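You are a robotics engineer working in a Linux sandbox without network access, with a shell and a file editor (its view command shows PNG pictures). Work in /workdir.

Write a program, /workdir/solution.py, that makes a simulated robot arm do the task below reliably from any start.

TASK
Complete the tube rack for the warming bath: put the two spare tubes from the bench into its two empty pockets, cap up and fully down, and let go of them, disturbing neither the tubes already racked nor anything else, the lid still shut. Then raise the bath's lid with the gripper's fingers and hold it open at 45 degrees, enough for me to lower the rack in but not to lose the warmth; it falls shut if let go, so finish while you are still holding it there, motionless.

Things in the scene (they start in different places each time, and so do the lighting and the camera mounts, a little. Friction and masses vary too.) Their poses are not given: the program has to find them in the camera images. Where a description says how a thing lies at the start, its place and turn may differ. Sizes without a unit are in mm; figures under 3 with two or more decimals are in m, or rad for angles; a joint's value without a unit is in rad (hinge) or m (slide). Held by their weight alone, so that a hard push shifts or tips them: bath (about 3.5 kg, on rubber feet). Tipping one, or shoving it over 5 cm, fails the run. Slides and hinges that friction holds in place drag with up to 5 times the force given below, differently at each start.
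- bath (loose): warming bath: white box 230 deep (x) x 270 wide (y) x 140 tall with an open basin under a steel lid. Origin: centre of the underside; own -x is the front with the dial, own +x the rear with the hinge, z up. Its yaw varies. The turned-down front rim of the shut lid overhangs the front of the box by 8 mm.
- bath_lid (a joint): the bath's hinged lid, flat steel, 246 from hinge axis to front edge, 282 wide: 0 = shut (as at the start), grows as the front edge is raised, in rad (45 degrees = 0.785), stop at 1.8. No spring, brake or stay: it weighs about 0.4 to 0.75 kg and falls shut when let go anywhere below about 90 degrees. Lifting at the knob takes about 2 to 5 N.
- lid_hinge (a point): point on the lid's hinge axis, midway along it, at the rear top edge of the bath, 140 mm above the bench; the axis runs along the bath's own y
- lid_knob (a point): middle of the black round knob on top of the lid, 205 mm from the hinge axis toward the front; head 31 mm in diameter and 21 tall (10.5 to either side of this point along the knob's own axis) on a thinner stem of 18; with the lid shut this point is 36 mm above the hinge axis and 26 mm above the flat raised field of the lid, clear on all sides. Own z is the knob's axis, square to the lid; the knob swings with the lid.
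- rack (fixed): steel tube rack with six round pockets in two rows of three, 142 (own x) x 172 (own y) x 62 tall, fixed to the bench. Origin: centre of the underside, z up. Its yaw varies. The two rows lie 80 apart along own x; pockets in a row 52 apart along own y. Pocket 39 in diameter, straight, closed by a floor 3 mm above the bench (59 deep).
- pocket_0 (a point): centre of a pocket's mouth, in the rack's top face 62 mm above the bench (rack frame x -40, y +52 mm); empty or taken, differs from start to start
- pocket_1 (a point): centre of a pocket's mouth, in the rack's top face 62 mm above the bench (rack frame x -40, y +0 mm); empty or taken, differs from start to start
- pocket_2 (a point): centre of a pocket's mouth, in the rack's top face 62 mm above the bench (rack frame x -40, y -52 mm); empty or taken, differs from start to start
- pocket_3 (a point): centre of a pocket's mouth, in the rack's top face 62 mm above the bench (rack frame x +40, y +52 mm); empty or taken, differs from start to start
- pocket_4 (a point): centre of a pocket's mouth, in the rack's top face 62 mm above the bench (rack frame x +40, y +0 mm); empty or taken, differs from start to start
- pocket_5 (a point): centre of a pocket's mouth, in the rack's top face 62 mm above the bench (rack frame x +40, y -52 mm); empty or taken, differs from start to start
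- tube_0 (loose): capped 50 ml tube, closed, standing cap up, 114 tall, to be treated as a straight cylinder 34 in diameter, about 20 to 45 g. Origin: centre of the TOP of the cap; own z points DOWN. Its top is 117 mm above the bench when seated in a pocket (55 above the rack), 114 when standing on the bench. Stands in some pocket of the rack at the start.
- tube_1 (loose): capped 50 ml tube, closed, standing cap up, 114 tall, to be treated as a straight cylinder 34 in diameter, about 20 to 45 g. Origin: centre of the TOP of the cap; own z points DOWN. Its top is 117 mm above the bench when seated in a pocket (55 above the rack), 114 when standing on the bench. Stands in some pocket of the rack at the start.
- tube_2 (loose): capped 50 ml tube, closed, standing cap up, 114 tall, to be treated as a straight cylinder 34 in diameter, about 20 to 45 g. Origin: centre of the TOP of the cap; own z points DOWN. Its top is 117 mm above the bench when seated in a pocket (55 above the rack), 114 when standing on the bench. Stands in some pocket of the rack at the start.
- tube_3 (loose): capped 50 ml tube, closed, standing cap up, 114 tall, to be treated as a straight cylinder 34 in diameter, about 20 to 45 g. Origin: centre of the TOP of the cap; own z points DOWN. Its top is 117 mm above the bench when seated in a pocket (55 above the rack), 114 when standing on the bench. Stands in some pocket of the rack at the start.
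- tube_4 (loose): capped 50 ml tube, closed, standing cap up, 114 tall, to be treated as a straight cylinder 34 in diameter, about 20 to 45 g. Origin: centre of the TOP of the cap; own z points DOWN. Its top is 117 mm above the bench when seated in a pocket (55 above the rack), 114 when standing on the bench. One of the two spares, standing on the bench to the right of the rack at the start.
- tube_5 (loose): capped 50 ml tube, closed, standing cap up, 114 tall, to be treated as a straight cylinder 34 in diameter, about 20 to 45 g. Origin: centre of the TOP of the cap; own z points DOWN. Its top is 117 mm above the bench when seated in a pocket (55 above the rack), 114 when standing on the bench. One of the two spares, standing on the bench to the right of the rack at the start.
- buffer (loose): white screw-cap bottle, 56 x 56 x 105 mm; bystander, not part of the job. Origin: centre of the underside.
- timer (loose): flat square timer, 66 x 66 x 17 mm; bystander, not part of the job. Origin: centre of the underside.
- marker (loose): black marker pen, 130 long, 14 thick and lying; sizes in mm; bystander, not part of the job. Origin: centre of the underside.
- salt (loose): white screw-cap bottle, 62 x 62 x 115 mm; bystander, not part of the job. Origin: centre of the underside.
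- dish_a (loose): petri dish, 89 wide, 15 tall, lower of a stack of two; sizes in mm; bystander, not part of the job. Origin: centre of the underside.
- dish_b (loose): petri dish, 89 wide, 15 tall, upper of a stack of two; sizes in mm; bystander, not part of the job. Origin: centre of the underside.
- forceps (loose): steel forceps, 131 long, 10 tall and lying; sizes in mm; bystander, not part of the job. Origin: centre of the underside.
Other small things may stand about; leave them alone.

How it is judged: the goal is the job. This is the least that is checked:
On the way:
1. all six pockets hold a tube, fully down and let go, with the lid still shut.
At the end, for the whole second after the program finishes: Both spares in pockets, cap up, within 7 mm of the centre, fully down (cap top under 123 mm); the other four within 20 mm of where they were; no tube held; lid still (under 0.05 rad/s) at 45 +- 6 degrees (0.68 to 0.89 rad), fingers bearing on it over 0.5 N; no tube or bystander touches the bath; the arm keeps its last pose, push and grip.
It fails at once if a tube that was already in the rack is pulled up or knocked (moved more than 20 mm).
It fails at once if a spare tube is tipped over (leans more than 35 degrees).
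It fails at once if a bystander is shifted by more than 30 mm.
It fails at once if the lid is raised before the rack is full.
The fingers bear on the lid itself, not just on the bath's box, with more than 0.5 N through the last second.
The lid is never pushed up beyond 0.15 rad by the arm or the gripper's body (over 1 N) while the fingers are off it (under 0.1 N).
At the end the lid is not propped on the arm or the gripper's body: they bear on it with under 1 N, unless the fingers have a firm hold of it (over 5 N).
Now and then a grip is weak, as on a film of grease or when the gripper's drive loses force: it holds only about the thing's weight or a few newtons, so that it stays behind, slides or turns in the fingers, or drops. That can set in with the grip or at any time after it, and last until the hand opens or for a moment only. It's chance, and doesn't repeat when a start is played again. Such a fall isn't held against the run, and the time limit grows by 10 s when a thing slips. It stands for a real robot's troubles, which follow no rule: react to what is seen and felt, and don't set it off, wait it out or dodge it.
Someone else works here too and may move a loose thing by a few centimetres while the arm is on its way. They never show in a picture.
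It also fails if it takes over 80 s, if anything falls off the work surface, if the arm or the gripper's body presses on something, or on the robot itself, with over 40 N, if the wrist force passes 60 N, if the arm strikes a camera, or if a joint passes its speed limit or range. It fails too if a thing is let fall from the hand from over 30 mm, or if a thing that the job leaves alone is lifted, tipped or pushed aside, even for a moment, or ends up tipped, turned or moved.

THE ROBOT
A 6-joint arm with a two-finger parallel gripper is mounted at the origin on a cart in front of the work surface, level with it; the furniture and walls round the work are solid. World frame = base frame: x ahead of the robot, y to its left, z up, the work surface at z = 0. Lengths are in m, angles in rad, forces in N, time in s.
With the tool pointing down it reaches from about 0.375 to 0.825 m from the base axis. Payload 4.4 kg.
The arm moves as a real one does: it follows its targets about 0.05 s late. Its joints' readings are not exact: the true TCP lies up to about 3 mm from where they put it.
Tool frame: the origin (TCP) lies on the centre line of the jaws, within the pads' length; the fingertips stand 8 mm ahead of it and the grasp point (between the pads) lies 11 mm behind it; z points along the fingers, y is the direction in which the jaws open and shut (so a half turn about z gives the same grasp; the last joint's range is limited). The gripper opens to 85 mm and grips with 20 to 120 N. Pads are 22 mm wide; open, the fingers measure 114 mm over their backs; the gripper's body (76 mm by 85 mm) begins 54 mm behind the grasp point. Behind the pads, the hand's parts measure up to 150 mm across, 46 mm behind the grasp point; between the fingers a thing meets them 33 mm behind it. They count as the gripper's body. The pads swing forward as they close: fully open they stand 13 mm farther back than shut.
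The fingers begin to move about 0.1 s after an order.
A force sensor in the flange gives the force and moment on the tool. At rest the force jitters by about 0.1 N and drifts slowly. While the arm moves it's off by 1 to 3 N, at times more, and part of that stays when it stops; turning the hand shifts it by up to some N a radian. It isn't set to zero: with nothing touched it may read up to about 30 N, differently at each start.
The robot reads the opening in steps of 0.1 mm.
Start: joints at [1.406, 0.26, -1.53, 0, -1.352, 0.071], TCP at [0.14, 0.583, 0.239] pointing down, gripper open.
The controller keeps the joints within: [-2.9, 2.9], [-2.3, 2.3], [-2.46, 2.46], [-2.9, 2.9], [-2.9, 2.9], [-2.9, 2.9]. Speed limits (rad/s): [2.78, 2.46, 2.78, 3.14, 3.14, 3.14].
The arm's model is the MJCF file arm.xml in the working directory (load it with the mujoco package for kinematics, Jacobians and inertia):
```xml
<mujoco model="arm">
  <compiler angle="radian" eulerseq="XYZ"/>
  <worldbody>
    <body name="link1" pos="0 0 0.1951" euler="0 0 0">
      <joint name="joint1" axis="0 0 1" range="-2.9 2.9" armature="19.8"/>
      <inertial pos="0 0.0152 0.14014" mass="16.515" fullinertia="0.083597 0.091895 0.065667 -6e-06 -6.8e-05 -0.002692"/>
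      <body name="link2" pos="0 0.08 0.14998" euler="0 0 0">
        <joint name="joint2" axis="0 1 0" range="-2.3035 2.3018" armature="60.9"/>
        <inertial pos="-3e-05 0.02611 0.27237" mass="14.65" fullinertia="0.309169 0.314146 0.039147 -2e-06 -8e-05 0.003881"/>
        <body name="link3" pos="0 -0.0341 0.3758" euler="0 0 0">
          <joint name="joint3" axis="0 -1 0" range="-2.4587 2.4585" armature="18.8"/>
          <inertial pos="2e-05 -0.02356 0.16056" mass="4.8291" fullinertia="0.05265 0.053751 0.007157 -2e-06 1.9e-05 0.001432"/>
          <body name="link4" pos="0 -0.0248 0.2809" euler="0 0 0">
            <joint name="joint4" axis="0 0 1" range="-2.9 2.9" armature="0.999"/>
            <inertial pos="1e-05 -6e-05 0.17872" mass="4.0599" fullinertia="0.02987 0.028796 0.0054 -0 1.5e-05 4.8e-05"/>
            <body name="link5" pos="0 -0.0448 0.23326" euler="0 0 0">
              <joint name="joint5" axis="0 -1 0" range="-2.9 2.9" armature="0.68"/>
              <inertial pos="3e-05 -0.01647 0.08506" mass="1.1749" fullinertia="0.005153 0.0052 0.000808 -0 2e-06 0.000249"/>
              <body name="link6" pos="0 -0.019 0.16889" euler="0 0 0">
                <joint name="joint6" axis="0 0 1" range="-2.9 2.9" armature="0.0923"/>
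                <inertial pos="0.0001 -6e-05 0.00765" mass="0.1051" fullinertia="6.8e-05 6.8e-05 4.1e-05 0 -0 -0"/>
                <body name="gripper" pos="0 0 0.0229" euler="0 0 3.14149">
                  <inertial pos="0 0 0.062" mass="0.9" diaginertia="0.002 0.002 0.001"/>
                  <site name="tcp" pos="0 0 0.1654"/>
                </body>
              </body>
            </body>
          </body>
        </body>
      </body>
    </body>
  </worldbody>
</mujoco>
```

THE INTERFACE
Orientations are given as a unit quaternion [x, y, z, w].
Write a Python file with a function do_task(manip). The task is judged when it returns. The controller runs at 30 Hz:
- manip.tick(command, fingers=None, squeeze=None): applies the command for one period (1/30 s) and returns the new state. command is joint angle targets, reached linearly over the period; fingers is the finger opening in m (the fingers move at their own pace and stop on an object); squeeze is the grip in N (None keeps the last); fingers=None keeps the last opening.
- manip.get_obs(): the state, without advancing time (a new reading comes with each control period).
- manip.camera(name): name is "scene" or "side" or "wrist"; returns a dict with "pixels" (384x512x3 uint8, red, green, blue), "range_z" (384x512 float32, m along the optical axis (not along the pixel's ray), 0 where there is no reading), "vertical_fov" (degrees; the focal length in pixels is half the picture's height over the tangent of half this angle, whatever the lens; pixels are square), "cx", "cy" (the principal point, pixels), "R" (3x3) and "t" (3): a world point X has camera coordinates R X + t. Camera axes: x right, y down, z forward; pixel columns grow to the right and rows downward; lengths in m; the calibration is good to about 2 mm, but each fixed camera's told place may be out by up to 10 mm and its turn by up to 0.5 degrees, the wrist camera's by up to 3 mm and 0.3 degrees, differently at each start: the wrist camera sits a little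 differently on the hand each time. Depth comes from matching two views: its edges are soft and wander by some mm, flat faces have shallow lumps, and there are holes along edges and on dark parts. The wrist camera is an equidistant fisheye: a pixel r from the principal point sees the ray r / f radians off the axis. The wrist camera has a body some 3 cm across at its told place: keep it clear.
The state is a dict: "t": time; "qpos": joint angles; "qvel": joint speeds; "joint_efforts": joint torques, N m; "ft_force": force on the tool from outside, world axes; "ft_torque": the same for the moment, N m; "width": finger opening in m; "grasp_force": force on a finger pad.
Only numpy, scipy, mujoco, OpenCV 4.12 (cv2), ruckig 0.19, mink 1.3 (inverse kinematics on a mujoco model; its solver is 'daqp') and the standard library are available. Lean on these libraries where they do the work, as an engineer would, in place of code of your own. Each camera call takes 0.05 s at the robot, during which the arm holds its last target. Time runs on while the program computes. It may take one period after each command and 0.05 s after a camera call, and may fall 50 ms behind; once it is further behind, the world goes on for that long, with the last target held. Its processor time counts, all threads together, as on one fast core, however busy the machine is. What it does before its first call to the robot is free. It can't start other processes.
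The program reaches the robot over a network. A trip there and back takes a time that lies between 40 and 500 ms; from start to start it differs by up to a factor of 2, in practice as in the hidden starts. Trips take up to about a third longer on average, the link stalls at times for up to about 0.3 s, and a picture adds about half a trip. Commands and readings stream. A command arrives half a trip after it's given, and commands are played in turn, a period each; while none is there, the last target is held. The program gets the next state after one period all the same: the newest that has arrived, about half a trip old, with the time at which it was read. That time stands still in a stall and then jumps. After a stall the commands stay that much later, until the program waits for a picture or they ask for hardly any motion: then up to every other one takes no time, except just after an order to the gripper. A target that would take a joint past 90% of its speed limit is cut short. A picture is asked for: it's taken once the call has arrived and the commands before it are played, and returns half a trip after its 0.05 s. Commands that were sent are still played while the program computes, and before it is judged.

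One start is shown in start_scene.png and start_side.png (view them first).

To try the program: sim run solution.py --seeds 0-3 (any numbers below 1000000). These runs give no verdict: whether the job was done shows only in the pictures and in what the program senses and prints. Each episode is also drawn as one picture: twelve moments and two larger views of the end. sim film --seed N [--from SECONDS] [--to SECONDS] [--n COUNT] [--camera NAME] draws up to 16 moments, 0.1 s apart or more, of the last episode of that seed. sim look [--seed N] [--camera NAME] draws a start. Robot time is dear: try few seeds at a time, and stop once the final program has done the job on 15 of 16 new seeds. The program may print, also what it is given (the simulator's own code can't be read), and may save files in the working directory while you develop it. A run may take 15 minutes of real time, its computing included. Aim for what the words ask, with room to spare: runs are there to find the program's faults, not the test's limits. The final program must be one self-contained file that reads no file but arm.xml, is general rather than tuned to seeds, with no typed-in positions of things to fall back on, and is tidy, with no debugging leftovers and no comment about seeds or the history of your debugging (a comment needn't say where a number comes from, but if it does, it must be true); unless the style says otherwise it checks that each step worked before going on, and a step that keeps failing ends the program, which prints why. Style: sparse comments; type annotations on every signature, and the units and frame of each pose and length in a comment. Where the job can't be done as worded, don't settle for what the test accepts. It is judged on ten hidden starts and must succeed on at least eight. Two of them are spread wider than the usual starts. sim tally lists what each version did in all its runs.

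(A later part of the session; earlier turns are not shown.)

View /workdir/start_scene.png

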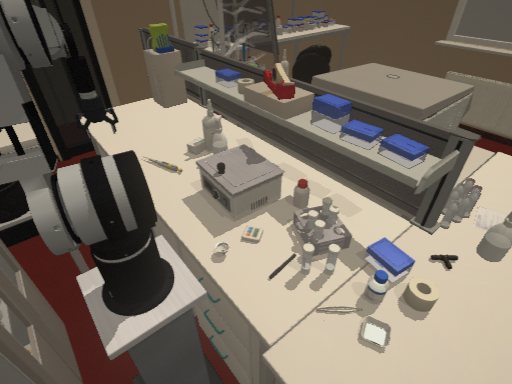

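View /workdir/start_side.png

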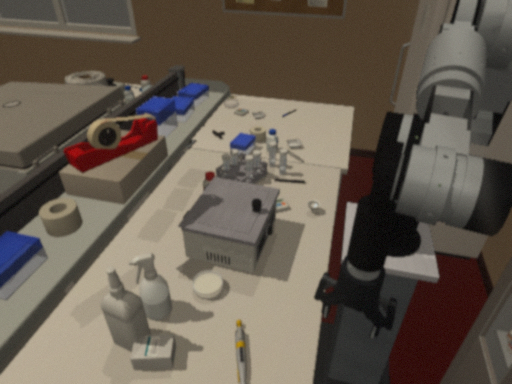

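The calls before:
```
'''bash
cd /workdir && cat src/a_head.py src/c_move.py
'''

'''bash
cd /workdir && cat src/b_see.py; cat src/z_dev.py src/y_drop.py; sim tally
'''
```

```text
"""Rack the two spare tubes, then hold the bath's lid open at 45 degrees.

Lengths are in m, angles in rad, forces in N and times in s. Points are in the world frame unless
marked otherwise. A hand pose is [x, y, z, heading, tilt]: the grasp point, the compass direction of
the hand's camera side, and how far the fingers point that way from straight down. The jaws always
close along a level line.
"""
from __future__ import annotations

from dataclasses import dataclass
from typing import Any, Callable, Optional

import cv2
import mink
import mujoco
import numpy as np
import ruckig
from scipy.interpolate import CubicSpline
from scipy.optimize import least_squares
from scipy.spatial import cKDTree
from scipy.spatial.transform import Rotation

Array = np.ndarray
DT = 1 / 30
UP = np.array([0.0, 0.0, 1.0])

TUBE_RADIUS, TUBE_LENGTH = 0.017, 0.114  # m
RACK_HALF = np.array([0.071, 0.086])  # m, rack frame
POCKETS = np.array([[x, y] for x in (-0.04, 0.04) for y in (0.052, 0.0, -0.052)])  # m, rack frame
POCKET_RADIUS, POCKET_DEPTH = 0.0195, 0.059  # m
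RACK_TOP, SEATED_TOP = 0.062, 0.117  # m above the bench
LID_SIZE = np.array([0.246, 0.282])  # m, bath frame
LID_TOP = 0.150  # m above the bench
KNOB_RADIUS, KNOB_HALF_HEIGHT = 0.0155, 0.0105  # m
KNOB_AHEAD, KNOB_ABOVE = 0.205, 0.036  # m from the hinge axis, lid frame
KNOB_OVER_LID = 0.026  # m
LID_GOAL = np.radians(45)


class TaskFailed(Exception):
    """A step kept failing; the message says why."""


def direction(heading: float) -> Array:
    return np.array([np.cos(heading), np.sin(heading), 0.0])


def turn_2d(angle: float) -> Array:
    return np.array([[np.cos(angle), -np.sin(angle)], [np.sin(angle), np.cos(angle)]])


def wrap(angle: float) -> float:
    return (angle + np.pi) % (2 * np.pi) - np.pi


def flat_distance(a: Array, b: Array) -> Array:
    return np.linalg.norm(a[..., :2] - b[..., :2], axis=-1)


def angle_between(a: Array, b: Array) -> float:
    return float(np.arctan2(np.linalg.norm(np.cross(a, b)), a @ b))


# ---------------------------------------------------------------- moving

GRASP_BEHIND_TCP, FLANGE_BEHIND_TCP = 0.011, 0.1654  # m
MAX_HEADING = np.radians(155)  # either side of the outward direction, for the last joint's range
JOINT_RANGE = np.array([2.86, 2.26, 2.42, 2.86, 2.86, 2.86])  # rad, short of the controller's limits
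OVERHEAD = 0.25  # m; what is higher than this overhangs the bench rather than stands on it
ELBOW_BACK = -0.21  # m, least world x of the elbow: there is furniture close behind the cart
JOINT_SPEED = np.array([1.3, 1.0, 1.2, 1.8, 1.8, 2.0])  # rad/s
JOINT_ACCELERATION = np.array([2.8, 2.0, 2.8, 5.0, 5.0, 6.0])  # rad/s^2
# The three heavy joints as a load (inertia, viscous drag) on a PID servo, fitted to logged torques.
LOAD_INERTIA = np.array([21.0, 63.0, 20.0, 0.0, 0.0, 0.0])
LOAD_DRAG = np.array([14.0, 40.0, 29.0, 0.0, 0.0, 0.0])
SERVO_P = np.array([5800.0, 8000.0, 4900.0, 1.0, 1.0, 1.0])
SERVO_I = np.array([23000.0, 32000.0, 19000.0, 0.0, 0.0, 0.0])
SERVO_D = np.array([470.0, 630.0, 265.0, 0.0, 0.0, 0.0])


def hand_pose(point: Array, heading: float, tilt: float) -> Array:
    return np.array([*point, heading, tilt])


def shifted(pose: Array, offset: Array) -> Array:
    return pose + np.r_[offset, 0.0, 0.0]


def hand_axes(pose: Array) -> Array:
    """The tool's axes in the world, for one hand pose or a stack of them."""
    ch, sh, ct, st = np.cos(pose[..., 3]), np.sin(pose[..., 3]), np.cos(pose[..., 4]), np.sin(pose[..., 4])
    rows = [[ch * ct, sh, ch * st], [sh * ct, -ch, sh * st], [st, 0 * ch, -ct]]
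    return np.moveaxis(np.array(rows), (0, 1), (-2, -1))


def outward(point: Array) -> float:
    return float(np.arctan2(point[1], point[0]))


def usable_heading(point: Array, heading: float) -> float:
    return outward(point) + wrap(heading - outward(point))


def sweep(start: Array, goal: Array, count: int = 13) -> Array:
    """Hand poses along a path that turns about the robot's base."""
    share = np.linspace(0, 1, count)
    poses = start + share[:, None] * (goal - start)
    radius = np.interp(share, [0, 1], [np.hypot(*start[:2]), np.hypot(*goal[:2])])
    bearing = np.interp(share, [0, 1], [outward(start), outward(goal)])
    poses[:, 0], poses[:, 1] = radius * np.cos(bearing), radius * np.sin(bearing)
    return poses


class Kinematics:
    def __init__(self) -> None:
        self.config = mink.Configuration(mujoco.MjModel.from_xml_path("arm.xml"))
        self.task = mink.FrameTask("tcp", "site", 1.0, 0.3, lm_damping=1e-3)

    def forward(self, q: Array) -> tuple[Array, Array]:
        """The grasp point (m, world) and the tool's axes."""
        self.config.update(q)
        frame = self.config.get_transform_frame_to_world("tcp", "site").as_matrix()
        return frame[:3, 3] - GRASP_BEHIND_TCP * frame[:3, 2], frame[:3, :3]

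    def inverse(self, pose: Array, seed: Optional[Array] = None, margin: float = 0.06) -> Optional[Array]:
        """Joint angles that keep a margin (rad) from the limits, the straight wrist and the furniture."""
        if seed is None:
            seed = np.array([outward(pose), 0.0, -1.8, 0.0, -1.3, outward(pose) - pose[3]])
        axes = hand_axes(pose)
        self.config.update(np.clip(seed, -JOINT_RANGE, JOINT_RANGE))
        self.task.set_target(mink.SE3.from_rotation_and_translation(
            mink.SO3.from_matrix(axes), pose[:3] + GRASP_BEHIND_TCP * axes[:, 2]))
        for _ in range(25):
            step = mink.solve_ik(self.config, [self.task], 1.0, "daqp", damping=1e-5)
            self.config.integrate_inplace(step * min(1.0, 0.4 / (np.abs(step).max() + 1e-9)), 1.0)
            if np.linalg.norm(self.task.compute_error(self.config)) < 2e-5:
                q, elbow = self.config.q.copy(), self.config.data.body("link3").xpos
                usable = (np.all(np.abs(q) < JOINT_RANGE - margin) and q[4] < -0.15 - 3 * margin
                          and elbow[0] > ELBOW_BACK + margin / 3)
                return q if usable else None
        return None

    def along(self, poses: Array, seed: Optional[Array] = None, margin: float = 0.06) -> Optional[Array]:
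        path = []
        for pose in poses:
            seed = self.inverse(pose, seed, margin)
            if seed is None:
                return None
            path.append(seed)
        return np.array(path)


def progress(speed: float, acceleration: float) -> Array:
    """A smooth run from 0 to 1, one value per control period."""
    request = ruckig.InputParameter(1)
    request.current_position, request.target_position = [0.0], [1.0]
    request.max_velocity, request.max_acceleration = [speed], [acceleration]
    request.max_jerk = [acceleration / 0.15]
    run = ruckig.Trajectory(1)
    ruckig.Ruckig(1).calculate(request, run)
    times = np.linspace(0, run.duration, int(np.ceil(run.duration / DT)) + 1)
    shares = np.array([run.at_time(t)[0][0] for t in times])
    return np.convolve(np.pad(shares, 2, mode="edge"), np.ones(3) / 3, mode="valid")


class Arm:
    def __init__(self, manip: Any, kinematics: Kinematics) -> None:
        self.manip, self.kinematics = manip, kinematics
        self.state = manip.get_obs()
        self.q = np.array(self.state["qpos"])
        point, axes = kinematics.forward(self.q)
        self.pose = hand_pose(point, usable_heading(point, np.arctan2(axes[0, 1], -axes[1, 1])),
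                              np.arctan2(axes[2, 0], -axes[2, 2]))
        self.opening = float(self.state["width"])  # m
        self.lead, self.lead_sum = np.zeros(6), np.zeros(6)
        self.touch = np.zeros(6)  # the wrench that ended the latest feel()

    def send(self, q: Array, load: Array | float = 0.0, **grip: float) -> None:
        """One period. The target leads by what the servos need to supply load (N m) without lagging."""
        self.lead = ((load + SERVO_D / DT * self.lead - SERVO_I * self.lead_sum)
                     / (SERVO_D / DT + SERVO_P + SERVO_I * DT))
        self.lead_sum += self.lead * DT
        self.q = q
        self.state = self.manip.tick(q + self.lead, **grip)

    def hold(self, seconds: float) -> None:
        for _ in range(round(seconds / DT)):
            self.send(self.q)

    def settle(self, tolerance: float = 0.003, patience: float = 0.6) -> None:
        """Waits until the readings show the hand at rest within tolerance (m) of its target."""
        self.hold(2 * DT)
        for _ in range(round(patience / DT)):
            point, _ = self.kinematics.forward(self.state["qpos"])
            if np.linalg.norm(point - self.pose[:3]) < tolerance and np.abs(self.state["qvel"]).max() < 0.015:
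                return
            self.send(self.q)

    def wrench(self) -> Array:
        """Force (N) and moment about the flange (N m), in world axes."""
        return np.r_[self.state["ft_force"], self.state["ft_torque"]]

    def resting_wrench(self) -> Array:
        readings = []
        for _ in range(3):
            self.send(self.q)
            readings.append(self.wrench())
        return np.mean(readings, axis=0)

    def set_fingers(self, opening: float, wait: bool = False) -> None:
        self.opening = opening
        self.send(self.q, fingers=opening)
        for _ in range(45 if wait else 0):
            if abs(self.state["width"] - opening) < 0.002:
                return
            self.send(self.q)

    def grip(self, squeeze: float, size: float) -> bool:
        """Closes the fingers; true if they firmly hold something of the given size (m)."""
        self.opening = size
        self.send(self.q, fingers=0.0, squeeze=squeeze)
        pressing = 0
        for _ in range(50):
            self.send(self.q)
            pressing += self.state["grasp_force"] > 0.7 * squeeze or self.state["width"] < size - 0.01
            if pressing == 4:
                break
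        return self.holds_firmly(size, squeeze)

    def holds(self, size: float) -> bool:
        return abs(self.state["width"] - size) < 0.005

    def holds_firmly(self, size: float, squeeze: float) -> bool:
        return self.holds(size) and self.state["grasp_force"] > 0.5 * squeeze

    def follow(self, poses: Array, speed: float = 0.6, acceleration: float = 1.5,
               stop: Optional[Callable[[], bool]] = None, brake: float = 0.25) -> bool:
        """Runs through hand poses (limits in m/s and m/s^2). If stop() turns true, brakes along the
        path within brake (s) and returns false."""
        path = self.kinematics.along(poses[1:], self.q, margin=0.0)
        if path is None:
            raise TaskFailed("the arm cannot reach along a planned path")
        knots = np.linspace(0, 1, len(poses))
        joints, hand = CubicSpline(knots, np.vstack([self.q, path])), CubicSpline(knots, poses)
        rate = np.abs(joints(knots, 1)).max(0) + 1e-6
        length = np.linalg.norm(hand(knots, 1)[:, :3], axis=1).max() + 1e-6
        shares = progress(min(speed / length, np.min(JOINT_SPEED / rate), 10.0),
                          min(acceleration / length, np.min(JOINT_ACCELERATION / rate), 50.0))
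        targets = joints(shares)
        velocities = np.gradient(targets, DT, axis=0)
        loads = LOAD_INERTIA * np.gradient(velocities, DT, axis=0) + LOAD_DRAG * velocities
        for i in range(1, len(shares)):
            self.send(targets[i], loads[i])
            if stop is not None and stop():
                share = shares[i]
                for fade in np.linspace(1, 0, round(brake / DT) + 2)[1:-1]:
                    share = min(1.0, share + fade * (shares[i] - shares[i - 1]))
                    self.send(joints(share))
                self.pose = hand(share)
                return False
        self.pose = poses[-1].copy()
        return True

    def straight(self, goal: Array, speed: float = 0.4, acceleration: float = 1.0,
                 stop: Optional[Callable[[], bool]] = None, brake: float = 0.25) -> bool:
        return self.follow(np.linspace(self.pose, goal, 6), speed, acceleration, stop, brake)

    def feel(self, goal: Array, speed: float, limit: float) -> bool:
        """Moves straight to goal, unless the hand meets more than limit (N) on the way."""
        unloaded = self.resting_wrench()

        def touched() -> bool:
            self.touch = self.wrench() - unloaded
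            return bool(np.linalg.norm(self.touch[:3]) > limit)

        clear = self.straight(goal, speed, 0.5, touched, brake=0.0)
        for _ in range(6):
            if clear:
                self.send(self.q)
                clear = not touched()
        if not clear:
            self.pose[:3] = self.kinematics.forward(self.state["qpos"])[0]
            self.send(np.array(self.state["qpos"]))
        return clear

    def touched_side(self, point: Array) -> Array:
        """The level direction from a point (m, world) in which the latest touch pushed up on the hand."""
        flange = self.pose[:3] - (FLANGE_BEHIND_TCP - GRASP_BEHIND_TCP) * hand_axes(self.pose)[:, 2]
        side = np.cross(UP, self.touch[3:] + np.cross(flange - point, self.touch[:3]))
        return side / (np.linalg.norm(side) + 1e-9)


def hand_spheres(opening: float) -> Array:
    """Spheres [x, y, z, radius] round the hand, camera and wrist (m, tool axes at the grasp point)."""
    half, back = opening / 2, 0.013 * (opening / 0.085) ** 2
    finger = [[x, half + 0.007, z - back, 0.008] for x in (-0.004, 0.004) for z in (0.012, 0.0, -0.012)]
    finger += [[x, half + y, z - back, 0.008] for x in (-0.0065, 0.0065)
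               for y, z in ((0.005, -0.026), (0.016, -0.031), (0.027, -0.036))]
    finger += [[0, half + 0.025, -0.043 - back, 0.015], [0, half / 2 + 0.015, -0.062, 0.021],
               [0, 0.047 + half / 4, -0.063, 0.015], [0, 0.055, -0.082, 0.015]]
    body = [[0, 0, -0.095, 0.044], [0, 0, -0.13, 0.044], [0, 0, -0.17, 0.04], [0, 0, -0.21, 0.038],
            [0, 0, -0.25, 0.038], [0, 0, -0.29, 0.038], [0, 0, -0.346, 0.085],
            [0.076, 0.012, -0.124, 0.022], [0.05, 0.006, -0.13, 0.02]]
    return np.vstack([finger, np.array(finger) * [1, -1, 1, 1], body])


class Obstacles:
    """What the hand must keep clear of: seen surfaces, and upright tubes given by their caps."""

    FAR = 0.03  # m; larger gaps are not told apart

    def __init__(self, points: Array, caps: list[Array]) -> None:
        self.tree = cKDTree(points, balanced_tree=False)
        self.caps = caps

    def gap(self, centres: Array, radius: float) -> Array:
        gap = self.tree.query(centres, distance_upper_bound=radius + self.FAR)[0]
        gap = np.minimum(gap, centres[..., 2] + 0.01)
        for cap in self.caps:
            beside, above = flat_distance(centres, cap) - TUBE_RADIUS, centres[..., 2] - cap[2]
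            gap = np.minimum(gap, np.hypot(np.maximum(beside, 0), np.maximum(above, 0)))
        return np.minimum(gap - radius, self.FAR)

    def clearance(self, poses: Array, opening: float, load: Optional[Array] = None) -> Array:
        """Least gap (m) at each hand pose; load holds further spheres, as in hand_spheres."""
        spheres = hand_spheres(opening) if load is None else np.vstack([hand_spheres(opening), load])
        centres = poses[..., None, :3] + spheres[:, :3] @ np.swapaxes(hand_axes(poses), -1, -2)
        return np.min([self.gap(centres[..., spheres[:, 3] == radius, :], radius).min(-1)
                       for radius in np.unique(spheres[:, 3])], axis=0)


def thin(points: Array, cell: float) -> Array:
    keys = np.floor(points / cell).astype(np.int64) @ np.array([1 << 40, 1 << 20, 1])
    return points[np.unique(keys, return_index=True)[1]].astype(float)


def over_bench(points: Array) -> Array:
    x, y, z = points.T
    return points[(x > 0.25) & (x < 1.0) & (np.abs(y) < 0.8) & (z > 0.025) & (z < 0.7)]


def shelf_front(points: Array) -> Optional[float]:
    """World x (m) of the front of whatever overhangs the bench, if anything does."""
    high = points[(points[:, 2] > OVERHEAD) & (points[:, 0] > 0.55) & (np.abs(points[:, 1]) < 0.4)]
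    return float(np.percentile(high[:, 0], 1)) if len(high) > 100 else None
```

```text
# ---------------------------------------------------------------- seeing

class View:
    """A colour and depth picture with every pixel placed in the world."""

    def __init__(self, shot: dict, fisheye: bool, depth_gain: float = 1.0) -> None:
        self.shot = shot
        self.colour = shot["pixels"].astype(np.float32)
        self.depth = shot["range_z"]
        self.rotation = shot["R"]
        self.origin = -shot["R"].T @ shot["t"]  # m, world
        rows, cols = self.depth.shape
        self.focal = rows / 2 / np.tan(np.radians(shot["vertical_fov"]) / 2)
        x, y = np.meshgrid(((np.arange(cols) - shot["cx"]) / self.focal).astype(np.float32),
                           ((np.arange(rows) - shot["cy"]) / self.focal).astype(np.float32))
        if fisheye:
            off_axis = np.hypot(x, y) + 1e-9
            stretch = np.tan(off_axis) / off_axis
            x, y = x * stretch, y * stretch
        z = np.where(self.depth > 0, self.depth * np.float32(depth_gain), np.nan)
        to_world = np.c_[self.rotation.T, self.origin].astype(np.float32)
        self.points = cv2.transform(np.dstack([x * z, y * z, z]), to_world)  # m, world; NaN in holes
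        self.height = np.ascontiguousarray(self.points[..., 2])

    def sample(self, image: Array, points: Array, smooth: bool = False) -> Array:
        """Values of a fisheye image at a 2-D array of world points; NaN outside the picture."""
        local = ((points - self.origin) @ self.rotation.T).astype(np.float32)
        radius = np.hypot(local[..., 0], local[..., 1]) + 1e-9
        gain = np.float32(self.focal) * np.arctan2(radius, local[..., 2]) / radius
        u = (self.shot["cx"] + local[..., 0] * gain).astype(np.float32)
        v = (self.shot["cy"] + local[..., 1] * gain).astype(np.float32)
        return cv2.remap(image, u, v, cv2.INTER_CUBIC if smooth else cv2.INTER_NEAREST,
                         borderValue=(np.nan,) * 3)

    def plan(self, low: Array, high: Array, z: float, cell: float) -> tuple[Array, Array]:
        """A level grid of world points, and how far above it lies what is seen through each (m)."""
        x, y = np.meshgrid(np.arange(low[0], high[0], cell), np.arange(low[1], high[1], cell),
                           indexing="ij")
        grid = np.dstack([x, y, np.full_like(x, z)])
        return grid, self.sample(self.height, grid) - z

    def solid_points(self) -> Array:
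        """World points, without the smeared ones along depth edges."""
        kernel = np.ones((3, 3), np.uint8)
        nearest = cv2.erode(np.where(self.depth > 0, self.depth, np.float32(9)), kernel)
        step = cv2.dilate(self.depth, kernel) - nearest
        return self.points[(self.depth > 0) & (step < 0.03 * self.depth)]

    def bench_points(self) -> Array:
        points = self.points[::4, ::4].reshape(-1, 3)
        points = points[(np.abs(points[:, 2]) < 0.04) & (points[:, 0] > 0.25)]
        if len(points) < 200:
            raise TaskFailed("the bench is not in view")
        return points[np.abs(points[:, 2] - np.median(points[:, 2])) < 0.012]


@dataclass
class Rack:
    centre: Array  # m, world: middle of the top face
    yaw: float  # rad, own x pointing away from the robot

    def to_world(self, local: Array) -> Array:
        return np.c_[local @ turn_2d(self.yaw).T, np.zeros(len(local))] + self.centre

    def mouths(self) -> Array:
        return self.to_world(POCKETS)

    def covers(self, points: Array, margin: float) -> Array:
        local = (points[..., :2] - self.centre[:2]) @ turn_2d(self.yaw)
        return np.all(np.abs(local) < RACK_HALF + margin, axis=-1)


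@dataclass
class Bath:
    knob: Array  # m, world: middle of the knob with the lid shut
    yaw: float  # rad, from the knob toward the hinge

    def hinge(self) -> Array:
        return self.knob + KNOB_AHEAD * direction(self.yaw) - KNOB_ABOVE * UP

    def axis(self) -> Array:
        return direction(self.yaw + np.pi / 2)


def fit_plane(points: Array) -> tuple[Array, Array]:
    """A point on the best plane (m) and its upward normal, in the points' own frame."""
    for _ in range(3):
        centre = points.mean(0)
        normal = np.linalg.eigh(np.cov(points.T))[1][:, 0]
        misfit = np.abs((points - centre) @ normal)
        points = points[misfit <= 3 * np.median(misfit) + 1e-5]
    return centre.astype(float), normal * np.sign(normal[2])


def clean(mask: Array) -> Array:
    return cv2.medianBlur(mask.astype(np.uint8), 3)


def step_offsets(view: View, points: Array, normals: Array, reach: float) -> tuple[Array, Array]:
    """How far along each normal a level face drops away (m), and a weight for each finding."""
    steps = np.linspace(-reach, reach, 25)
    rise = view.sample(view.height, points[:, None] + normals[:, None] * steps[:, None]) - points[:, 2:]
    on_face = np.abs(rise) < 0.004
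    usable = on_face[:, 0] & (rise[:, -1] < -0.006) & ~np.any(rise > 0.005, axis=1)
    return (on_face.mean(1) - 0.5) * 2 * reach, usable.astype(float)


def edge_offsets(view: View, points: Array, normals: Array, reach: float) -> tuple[Array, Array]:
    """How far along each normal the colour edge lies (m), and a weight for each finding."""
    steps = np.linspace(-reach, reach, 25)
    profile = view.sample(view.colour, points[:, None] + normals[:, None] * steps[:, None], True)
    level = np.log(np.clip(np.nan_to_num(profile, nan=100.0), 0, None) + 40)
    slope = np.linalg.norm(level[:, 2:] - level[:, :-2], axis=2)
    peak = np.argmax(slope, axis=1)
    near = np.abs(np.arange(slope.shape[1]) - peak[:, None]) <= 3
    mass = near * slope ** 3 + 1e-12
    offsets = mass @ steps[1:-1] / mass.sum(1)
    contrast = np.linalg.norm(np.ptp(level, axis=1), axis=1)
    usable = (peak > 0) & (peak < slope.shape[1] - 1) & np.isfinite(profile).all(axis=(1, 2))
    return offsets, usable * np.clip(contrast / 0.15, 0, 1)


def robust_solve(rows: Array, offsets: Array, weights: Array, prior: Array) -> Array:
    """Solves rows @ x = offsets, shrugging off outliers; prior pulls each unknown toward zero."""
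    x = np.zeros(rows.shape[1])
    for spread in (0.002, 0.001, 0.0006, 0.0004, 0.0004):
        weight = weights / (1 + ((rows @ x - offsets) / spread) ** 2)
        x = np.linalg.solve(rows.T * weight @ rows + np.diag(prior), rows.T * weight @ offsets)
    return x


def find_rack(view: View) -> Optional[Rack]:
    """The rack to a few mm, by matching its top face anywhere on the bench."""
    cell = 0.004
    grid, rise = view.plan(np.array([0.2, -0.75]), np.array([0.9, 0.55]), RACK_TOP, cell)
    seen = (np.abs(rise) < 0.008).astype(np.float32) - (rise < -0.015)
    span = np.arange(-33, 34) * cell
    patch = np.dstack(np.meshgrid(span, span, indexing="ij"))
    best, found = 0.45, None
    for yaw in np.radians(np.arange(-90, 90, 4)):
        local = patch @ turn_2d(yaw)
        outside = np.max(np.abs(local) - RACK_HALF, axis=2)
        holes = np.linalg.norm(local[:, :, None] - POCKETS, axis=3).min(2) < POCKET_RADIUS
        template = np.where(outside < 0, ~holes, -1.0 * (outside < 0.016)).astype(np.float32)
        score = cv2.matchTemplate(seen, template, cv2.TM_CCORR) / np.abs(template).sum()
        i, j = np.unravel_index(np.argmax(score), score.shape)
        if score[i, j] > best:
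            best, found = score[i, j], Rack(grid[i + 33, j + 33].copy(), yaw)
    return found


def rack_edges() -> tuple[Array, Array]:
    """Points on the edges of the rack's top face (m, rack frame) and normals leaving the face."""
    points, normals = [], []
    for axis in (0, 1):
        along = np.arange(0.006 - RACK_HALF[1 - axis], RACK_HALF[1 - axis] - 0.005, 0.003)
        for side in (-1, 1):
            normal = side * np.eye(2)[axis]
            points.append(normal * RACK_HALF + along[:, None] * np.eye(2)[1 - axis])
            normals.append(np.tile(normal, (len(along), 1)))
    angles = np.linspace(0, 2 * np.pi, 36, endpoint=False)
    ring = np.c_[np.cos(angles), np.sin(angles)]
    for pocket in POCKETS:
        points.append(pocket + (POCKET_RADIUS + 0.0005) * ring)
        normals.append(-ring)
    return np.vstack(points), np.vstack(normals)


def refine_rack(view: View, rack: Rack, reaches: tuple[float, ...],
                prior: tuple[float, ...] = (1.0, 1.0, 0.005, 0.02)) -> tuple[Rack, float]:
    """Fits the rack to its edges, sought within each reach (m) in turn: in depth while the reach is
    long, then in colour. prior holds back changes in x, y, yaw and apparent size. Also gives the
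    share of the edges that agree with the fit."""
    local, local_normals = rack_edges()
    rack, size = Rack(rack.centre.copy(), rack.yaw), 1.0
    for reach in reaches:
        points = rack.to_world(local * size)
        normals = np.c_[local_normals @ turn_2d(rack.yaw).T, np.zeros(len(local))]
        across = np.array([-0.005, 0.0, 0.003])[:, None]
        rise = view.sample(view.height, points[:, None] + normals[:, None] * across) - rack.centre[2]
        on_face = np.abs(rise[:, 0]) < 0.008
        if on_face.sum() < 30:
            return rack, 0.0
        lift = np.median(rise[on_face, 0])
        rack.centre[2] += lift
        points[:, 2] += lift
        if reach > 0.004:
            offsets, weights = step_offsets(view, points, normals, reach)
        else:
            offsets, weights = edge_offsets(view, points, normals, reach)
            weights *= on_face & ~np.any(rise - lift > 0.005, axis=1)
        arm = points - rack.centre
        rows = np.c_[normals[:, :2], np.cross(arm, normals)[:, 2], np.sum(arm * normals, axis=1)]
        step = robust_solve(rows, offsets, weights, np.array(prior))
        rack.centre[:2] += step[:2]
        rack.yaw += step[2]
        size += step[3]
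    agreeing = (weights > 0.2) & (np.abs(rows @ step - offsets) < 0.001)
    return rack, float(agreeing.mean())


def find_caps(view: View, low: Array, high: Array) -> list[Array]:
    """Centres (m, world) of the caps of upright tubes within a level box."""
    cell = 0.002
    bench = np.median(view.bench_points()[:, 2])
    grid, rise = view.plan(low, high, bench + (TUBE_LENGTH + SEATED_TOP) / 2, cell)
    mask = cv2.morphologyEx(clean(np.abs(rise) < 0.006), cv2.MORPH_OPEN,
                            cv2.getStructuringElement(cv2.MORPH_ELLIPSE, (7, 7)))
    count, labels, stats, _ = cv2.connectedComponentsWithStats(mask)
    caps = []
    for label in range(1, count):
        area = stats[label, cv2.CC_STAT_AREA] * cell ** 2 / (np.pi * TUBE_RADIUS ** 2)
        if not 0.55 < area < 1.6 or stats[label, 2:4].max() * cell > 0.048:
            continue
        blob = labels == label
        colour = np.nanmedian(view.sample(view.colour, grid[blob][None])[0], axis=0)
        if colour.min() > 0.6 * colour.max() and colour.max() > 40:
            cap = np.nanmean(view.sample(view.points, grid[blob][None])[0], axis=0).astype(float)
            caps.append(cap)
    return caps


def stands_alone(view: View, cap: Array) -> bool:
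    """Whether a cap has a slim tube under it, and not a bottle's shoulder."""
    angles = np.linspace(0, 2 * np.pi, 24, endpoint=False)
    ring = cap + 0.025 * np.c_[np.cos(angles), np.sin(angles), np.zeros(24)] - 0.04 * UP
    rise = view.sample(view.height, ring[None])[0] - ring[0, 2]
    return bool(np.mean(rise < -0.03) > 0.3)


def fit_cap(view: View, guess: Array, normal: Array, reach: float) -> Optional[tuple[Array, Array]]:
    """Centre (m, world) and normal of the top of a tube's cap within reach (m) of a guess."""
    radius, light = TUBE_RADIUS, view.colour.sum(2) > 120
    offset = view.points[::2, ::2] - guess.astype(np.float32)
    near = np.einsum("ijk,ijk->ij", offset, offset) < (radius + reach) ** 2
    points = view.points[::2, ::2][near & light[::2, ::2]].astype(float)
    if len(points) < 30:
        return None
    level = points @ normal
    points = points[level > np.percentile(level, 75) - 0.004]
    centre = np.median(points, axis=0)
    core = points[np.linalg.norm(points - centre, axis=1) < 0.75 * radius]
    if len(core) < 15:
        return None
    centre, seen_normal = fit_plane(core)

    cell = 0.0005
    u = np.cross(view.rotation[0], seen_normal)
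    u /= np.linalg.norm(u)
    v = np.cross(seen_normal, u)
    span = np.arange(-radius - 0.012, radius + 0.012, cell)
    grid = centre + span[:, None, None] * u + span[None, :, None] * v
    seen = view.sample(view.points, grid)
    face = np.abs((seen - centre) @ seen_normal) < 0.0015
    face &= view.sample(light.astype(np.float32), grid) > 0.5
    face = cv2.morphologyEx(face.astype(np.uint8), cv2.MORPH_CLOSE, np.ones((7, 7), np.uint8))
    outline = largest_outline(face)
    if outline is None or not 0.6 < cv2.contourArea(outline) * cell ** 2 / (np.pi * radius ** 2) < 1.5:
        return None
    # The outline's own depth places it better than the plane does, as part of it lies on the cap's side.
    rim = (seen[outline[:, 0, 1], outline[:, 0, 0]] - centre) @ np.c_[u, v]
    rim = rim[np.isfinite(rim[:, 0])]

    def misfit(circle: Array) -> Array:
        return np.linalg.norm(rim - circle[:2], axis=1) - circle[2]

    circle = least_squares(misfit, [*rim.mean(0), radius], loss="cauchy", f_scale=0.0007).x
    return centre + circle[0] * u + circle[1] * v, seen_normal


def largest_outline(mask: Array) -> Optional[Array]:
    return max(cv2.findContours(mask, cv2.RETR_EXTERNAL, cv2.CHAIN_APPROX_NONE)[0],
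               key=cv2.contourArea, default=None)


def find_fallen(view: View, low: Array, high: Array) -> list[tuple[Array, Array]]:
    """Tubes lying on the bench within a level box: centre of the cap's top (m, world), and the
    direction from cap to foot."""
    cell = 0.002
    bench = np.median(view.bench_points()[:, 2])
    grid, rise = view.plan(low, high, bench + 0.027, cell)
    mask = cv2.morphologyEx(clean((rise > -0.008) & (rise < 0.012)), cv2.MORPH_OPEN,
                            cv2.getStructuringElement(cv2.MORPH_ELLIPSE, (7, 7)))
    count, labels = cv2.connectedComponents(mask)
    tubes = []
    for label in range(1, count):
        points = view.sample(view.points, grid[labels == label][None])[0].astype(float)
        points = points[np.isfinite(points[:, 2])]
        if len(points) < 200:
            continue
        middle = points.mean(0)
        axis = np.r_[np.linalg.eigh(np.cov(points[:, :2].T))[1][:, 1], 0.0]
        along, across = (points - middle) @ axis, (points - middle) @ np.cross(UP, axis)
        if not (0.09 < np.ptp(along) < 0.128 and np.ptp(across) < 0.045):
            continue
        ends = [np.percentile(points[end, 2], 85) - bench
                for end in (along < along.min() + 0.014, along > along.max() - 0.014)]
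        if 0.029 < max(ends) < 0.04:
            sign = 1.0 if ends[0] > ends[1] else -1.0
            cap = middle + sign * axis * np.min(sign * along)
            tubes.append((np.r_[cap[:2], bench + TUBE_RADIUS], sign * axis))
    return tubes


def find_knob(view: View, guess: Array) -> Optional[Array]:
    """Middle (m, world) of the shut lid's knob near a guess, from its dark outline over the lid."""
    cell = 0.001
    grid, rise = view.plan(guess - 0.055, guess + 0.055, guess[2], cell)
    on_lid = np.abs(rise + KNOB_OVER_LID) < 0.012
    if on_lid.mean() < 0.2:
        return None
    z = guess[2] + np.percentile(rise[on_lid], 70) + KNOB_OVER_LID
    grid, rise = view.plan(guess - 0.055, guess + 0.055, z, cell)
    light = view.sample(view.colour, grid).sum(2)
    mask = (light < 0.65 * np.nanpercentile(light[on_lid], 80)) & ~(rise < -0.018) & ~(rise > 0.018)
    mask = cv2.morphologyEx(clean(mask), cv2.MORPH_OPEN, cv2.getStructuringElement(cv2.MORPH_ELLIPSE, (21, 21)))
    count, labels = cv2.connectedComponents(mask)
    blobs = [grid[labels == label] for label in range(1, count)]
    knobs = [blob.mean(0) for blob in blobs if 0.6 < len(blob) * cell ** 2 / (np.pi * KNOB_RADIUS ** 2) < 2.0]
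    return min(knobs, key=lambda knob: flat_distance(knob, guess), default=None)


def find_bath(view: View) -> Optional[tuple[Array, Optional[Bath]]]:
    """Middle of the visible part of the shut lid (m, world), and the bath if enough of it shows."""
    cell = 0.002
    bench = np.median(view.bench_points()[:, 2])
    grid, rise = view.plan(np.array([0.15, -0.5]), np.array([0.9, 0.75]), bench + LID_TOP, cell)
    outline = largest_outline(clean(np.abs(rise + 0.002) < 0.008))
    if outline is None:
        return None
    lid = cv2.drawContours(np.zeros(rise.shape, np.uint8), [outline], 0, 1, cv2.FILLED)
    lid = cv2.morphologyEx(lid, cv2.MORPH_OPEN, cv2.getStructuringElement(cv2.MORPH_ELLIPSE, (25, 25)))
    if lid.sum() * cell ** 2 < 0.15 * LID_SIZE.prod():
        return None
    middle = grid[lid > 0].mean(0)
    raised = grid[(cv2.dilate(lid, np.ones((9, 9), np.uint8)) > 0) & (rise > 0.028) & (rise < 0.045)]
    raised = raised[flat_distance(raised, middle) < 0.15]
    if len(raised) < 20:
        return middle, None
    knob = find_knob(view, np.median(view.sample(view.points, raised[None])[0], axis=0) - KNOB_HALF_HEIGHT * UP)
    if knob is None:
        return middle, None
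    outline = largest_outline(lid)
    rim = grid[outline[:, 0, 1], outline[:, 0, 0], :2]

    def misfit(box: Array) -> Array:
        return np.max(np.abs((rim - box[:2]) @ turn_2d(box[2])) - box[3:], axis=1)

    rearward = middle - knob
    box = [*middle[:2], np.arctan2(rearward[1], rearward[0]), *LID_SIZE / 2]
    for spread in (0.01, 0.002):
        box = least_squares(misfit, box, loss="cauchy", f_scale=spread).x
    off_centre = (box[:2] - knob[:2]) @ turn_2d(box[2]) - [KNOB_AHEAD - LID_SIZE[0] / 2, 0]
    if np.abs(2 * box[3:] - LID_SIZE).max() > 0.02 or np.abs(off_centre).max() > 0.015:
        return middle, None
    return middle, Bath(knob, wrap(box[2]))



import pickle, time, traceback, os
np.set_printoptions(linewidth=200,suppress=True,precision=4)
class Rec:
    def __init__(s,m): s.m=m; s.log=[]; s.pics=[]; s.ev=[]
    def get_obs(s): return s.m.get_obs()
    def tick(s,q,**k):
        o=s.m.tick(q,**k); s.log.append((np.array(q),k,o,JOB[0].arm.q.copy() if JOB else q)); return o
    def camera(s,n):
        c=s.m.camera(n); s.pics.append((n,len(s.log),c)); return c
JOB=[];REC=[]
def now(): return REC[0].log[-1][2]['t'] if REC[0].log else 0
def trace(cls,name,fmt):
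    f=getattr(cls,name)
    def g(self,*a,**k):
        if cls is Job and not JOB: JOB.append(self)
        r=f(self,*a,**k); s=fmt(self,a,r)
        REC[0].ev.append((name,len(REC[0].log),len(REC[0].pics)))
        if s is not None: print(f'{now():.1f} [{len(REC[0].log)},{len(REC[0].pics)-1}] {name}',s)
        return r
    setattr(cls,name,g)
AG=[];_rr=refine_rack
def refine_rack(*a):
    r=_rr(*a);AG.append(r[1]);return r
mm=lambda x:(np.array(x)*1000).round(1)
trace(Job,'survey',lambda s,a,r:f'rack {mm(s.rack.centre)} {np.degrees(s.rack.yaw):.1f} racked {list(s.racked)} spares {mm(s.spares).tolist()} gain {s.depth_gain:.4f}')
trace(Job,'plan_transfer',lambda s,a,r:f'mouth {mm(a[1])} {np.degrees([r.pick_heading,r.place_heading,r.tilt]).round()} {mm([r.depth,r.shortfall])} {mm(r.lift)} {mm(r.setback)}')
trace(Job,'plan_standing_up',lambda s,a,r:f'{mm(a[0])} {a[1]} {r[0]} {r[2]}')
trace(Job,'take',lambda s,a,r:r and f'{mm(r.cap)} err {np.degrees(angle_between(r.axis,r.seen_axis)):.1f} slip {mm(s.camera_slip)}')
trace(Job,'recheck',lambda s,a,r:f'{mm(r[0].cap)} {r[1]} F {s.arm.state["grasp_force"]:.0f}' if r[1] or s.grip_weak() else None)
trace(Job,'see_rack',lambda s,a,r:f'{AG[-1]:.2f} {mm(s.rack.centre)} {np.degrees(s.rack.yaw):.2f}')
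trace(Arm,'feel',lambda s,a,r:None if r else 'TOUCH at '+str(mm(s.pose[:3])))
trace(Job,'confirm_seated',lambda s,a,r:f'{mm(s.racked[a[0]]-s.rack.mouths()[a[0]])}')
trace(Job,'survey_bath',lambda s,a,r:f'{mm(r.knob)} {np.degrees(r.yaw):.1f}')
trace(Job,'plan_lid',lambda s,a,r:f'{np.degrees(r[3:]).round()}')
trace(Job,'see_knob',lambda s,a,r:f'{mm(r)}')
trace(Job,'swing',lambda s,a,r:f'{r}')
trace(Job,'lid_angle',lambda s,a,r:f'{r and np.degrees(r)}')
_do=do_task
def do_task(manip):
    JOB.clear();REC.clear();r=Rec(manip);REC.append(r)
    try: _do(r)
    except Exception: print(traceback.format_exc())
    fn=f'data/r_{int(time.time()*1000)}.pkl';print('end',now(),fn)
    pickle.dump((r.log,r.pics,r.ev),open(fn,'wb'))

def _drop_first():
    orig=Job.insert
    def ins(self,held,pocket,plan):
        Job.insert=orig
        self.arm.straight(self.arm.pose+[0,0,-0.03,0,0.3*DROP_SIGN],0.3)
        self.arm.set_fingers(0.07); self.arm.hold(1.5)
        raise Retry('test drop')
    Job.insert=ins
DROP_SIGN=1
_drop_first()
versions 1-2: 3 runs
version 3, probe2.py: 1 runs, on seeds 1; peak wrist force 50 N, highest fall 0 mm, largest shift of a thing to be left alone 0 mm
version 4, dev.py: 1 runs, on seeds 1; peak wrist force 7 N, highest fall 0 mm, largest shift of a thing to be left alone 0 mm
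version 5, dev.py: 2 runs, on seeds 0,2; peak wrist force 28 N, highest fall 0 mm, largest shift of a thing to be left alone 0 mm
version 6, drop.py: 1 runs, on seeds 3; peak wrist force 4 N, highest fall 88 mm, largest shift of a thing to be left alone 0 mm
version 7, drop.py: 1 runs, on seeds 3; peak wrist force 29 N, highest fall 88 mm, largest shift of a thing to be left alone 0 mm
version 8, dev.py: 4 runs, on seeds 4-7; peak wrist force 36 N, highest fall 1 mm, largest shift of a thing to be left alone 1 mm
version 9, force.py: 1 runs, on seeds 0; peak wrist force 1 N, highest fall 0 mm, largest shift of a thing to be left alone 0 mm
version 10, dev.py: 1 runs, on seeds 0; peak wrist force 28 N, highest fall 0 mm, largest shift of a thing to be left alone 0 mm
version 11, force.py: 1 runs, on seeds 0; peak wrist force 37 N, highest fall 10 mm, largest shift of a thing to be left alone 0 mm
version 12, force.py: 1 runs, on seeds 0; peak wrist force 25 N, highest fall 5 mm, largest shift of a thing to be left alone 0 mm
version 13, dev.py: 6 runs, on seeds 8-13; peak wrist force 48 N, highest fall 0 mm, largest shift of a thing to be left alone 1 mm
version 14, dev.py: 4 runs, on seeds 12,14-16; peak wrist force 55 N, highest fall 0 mm, largest shift of a thing to be left alone 1 mm
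The program as it stands hasn't run.
```

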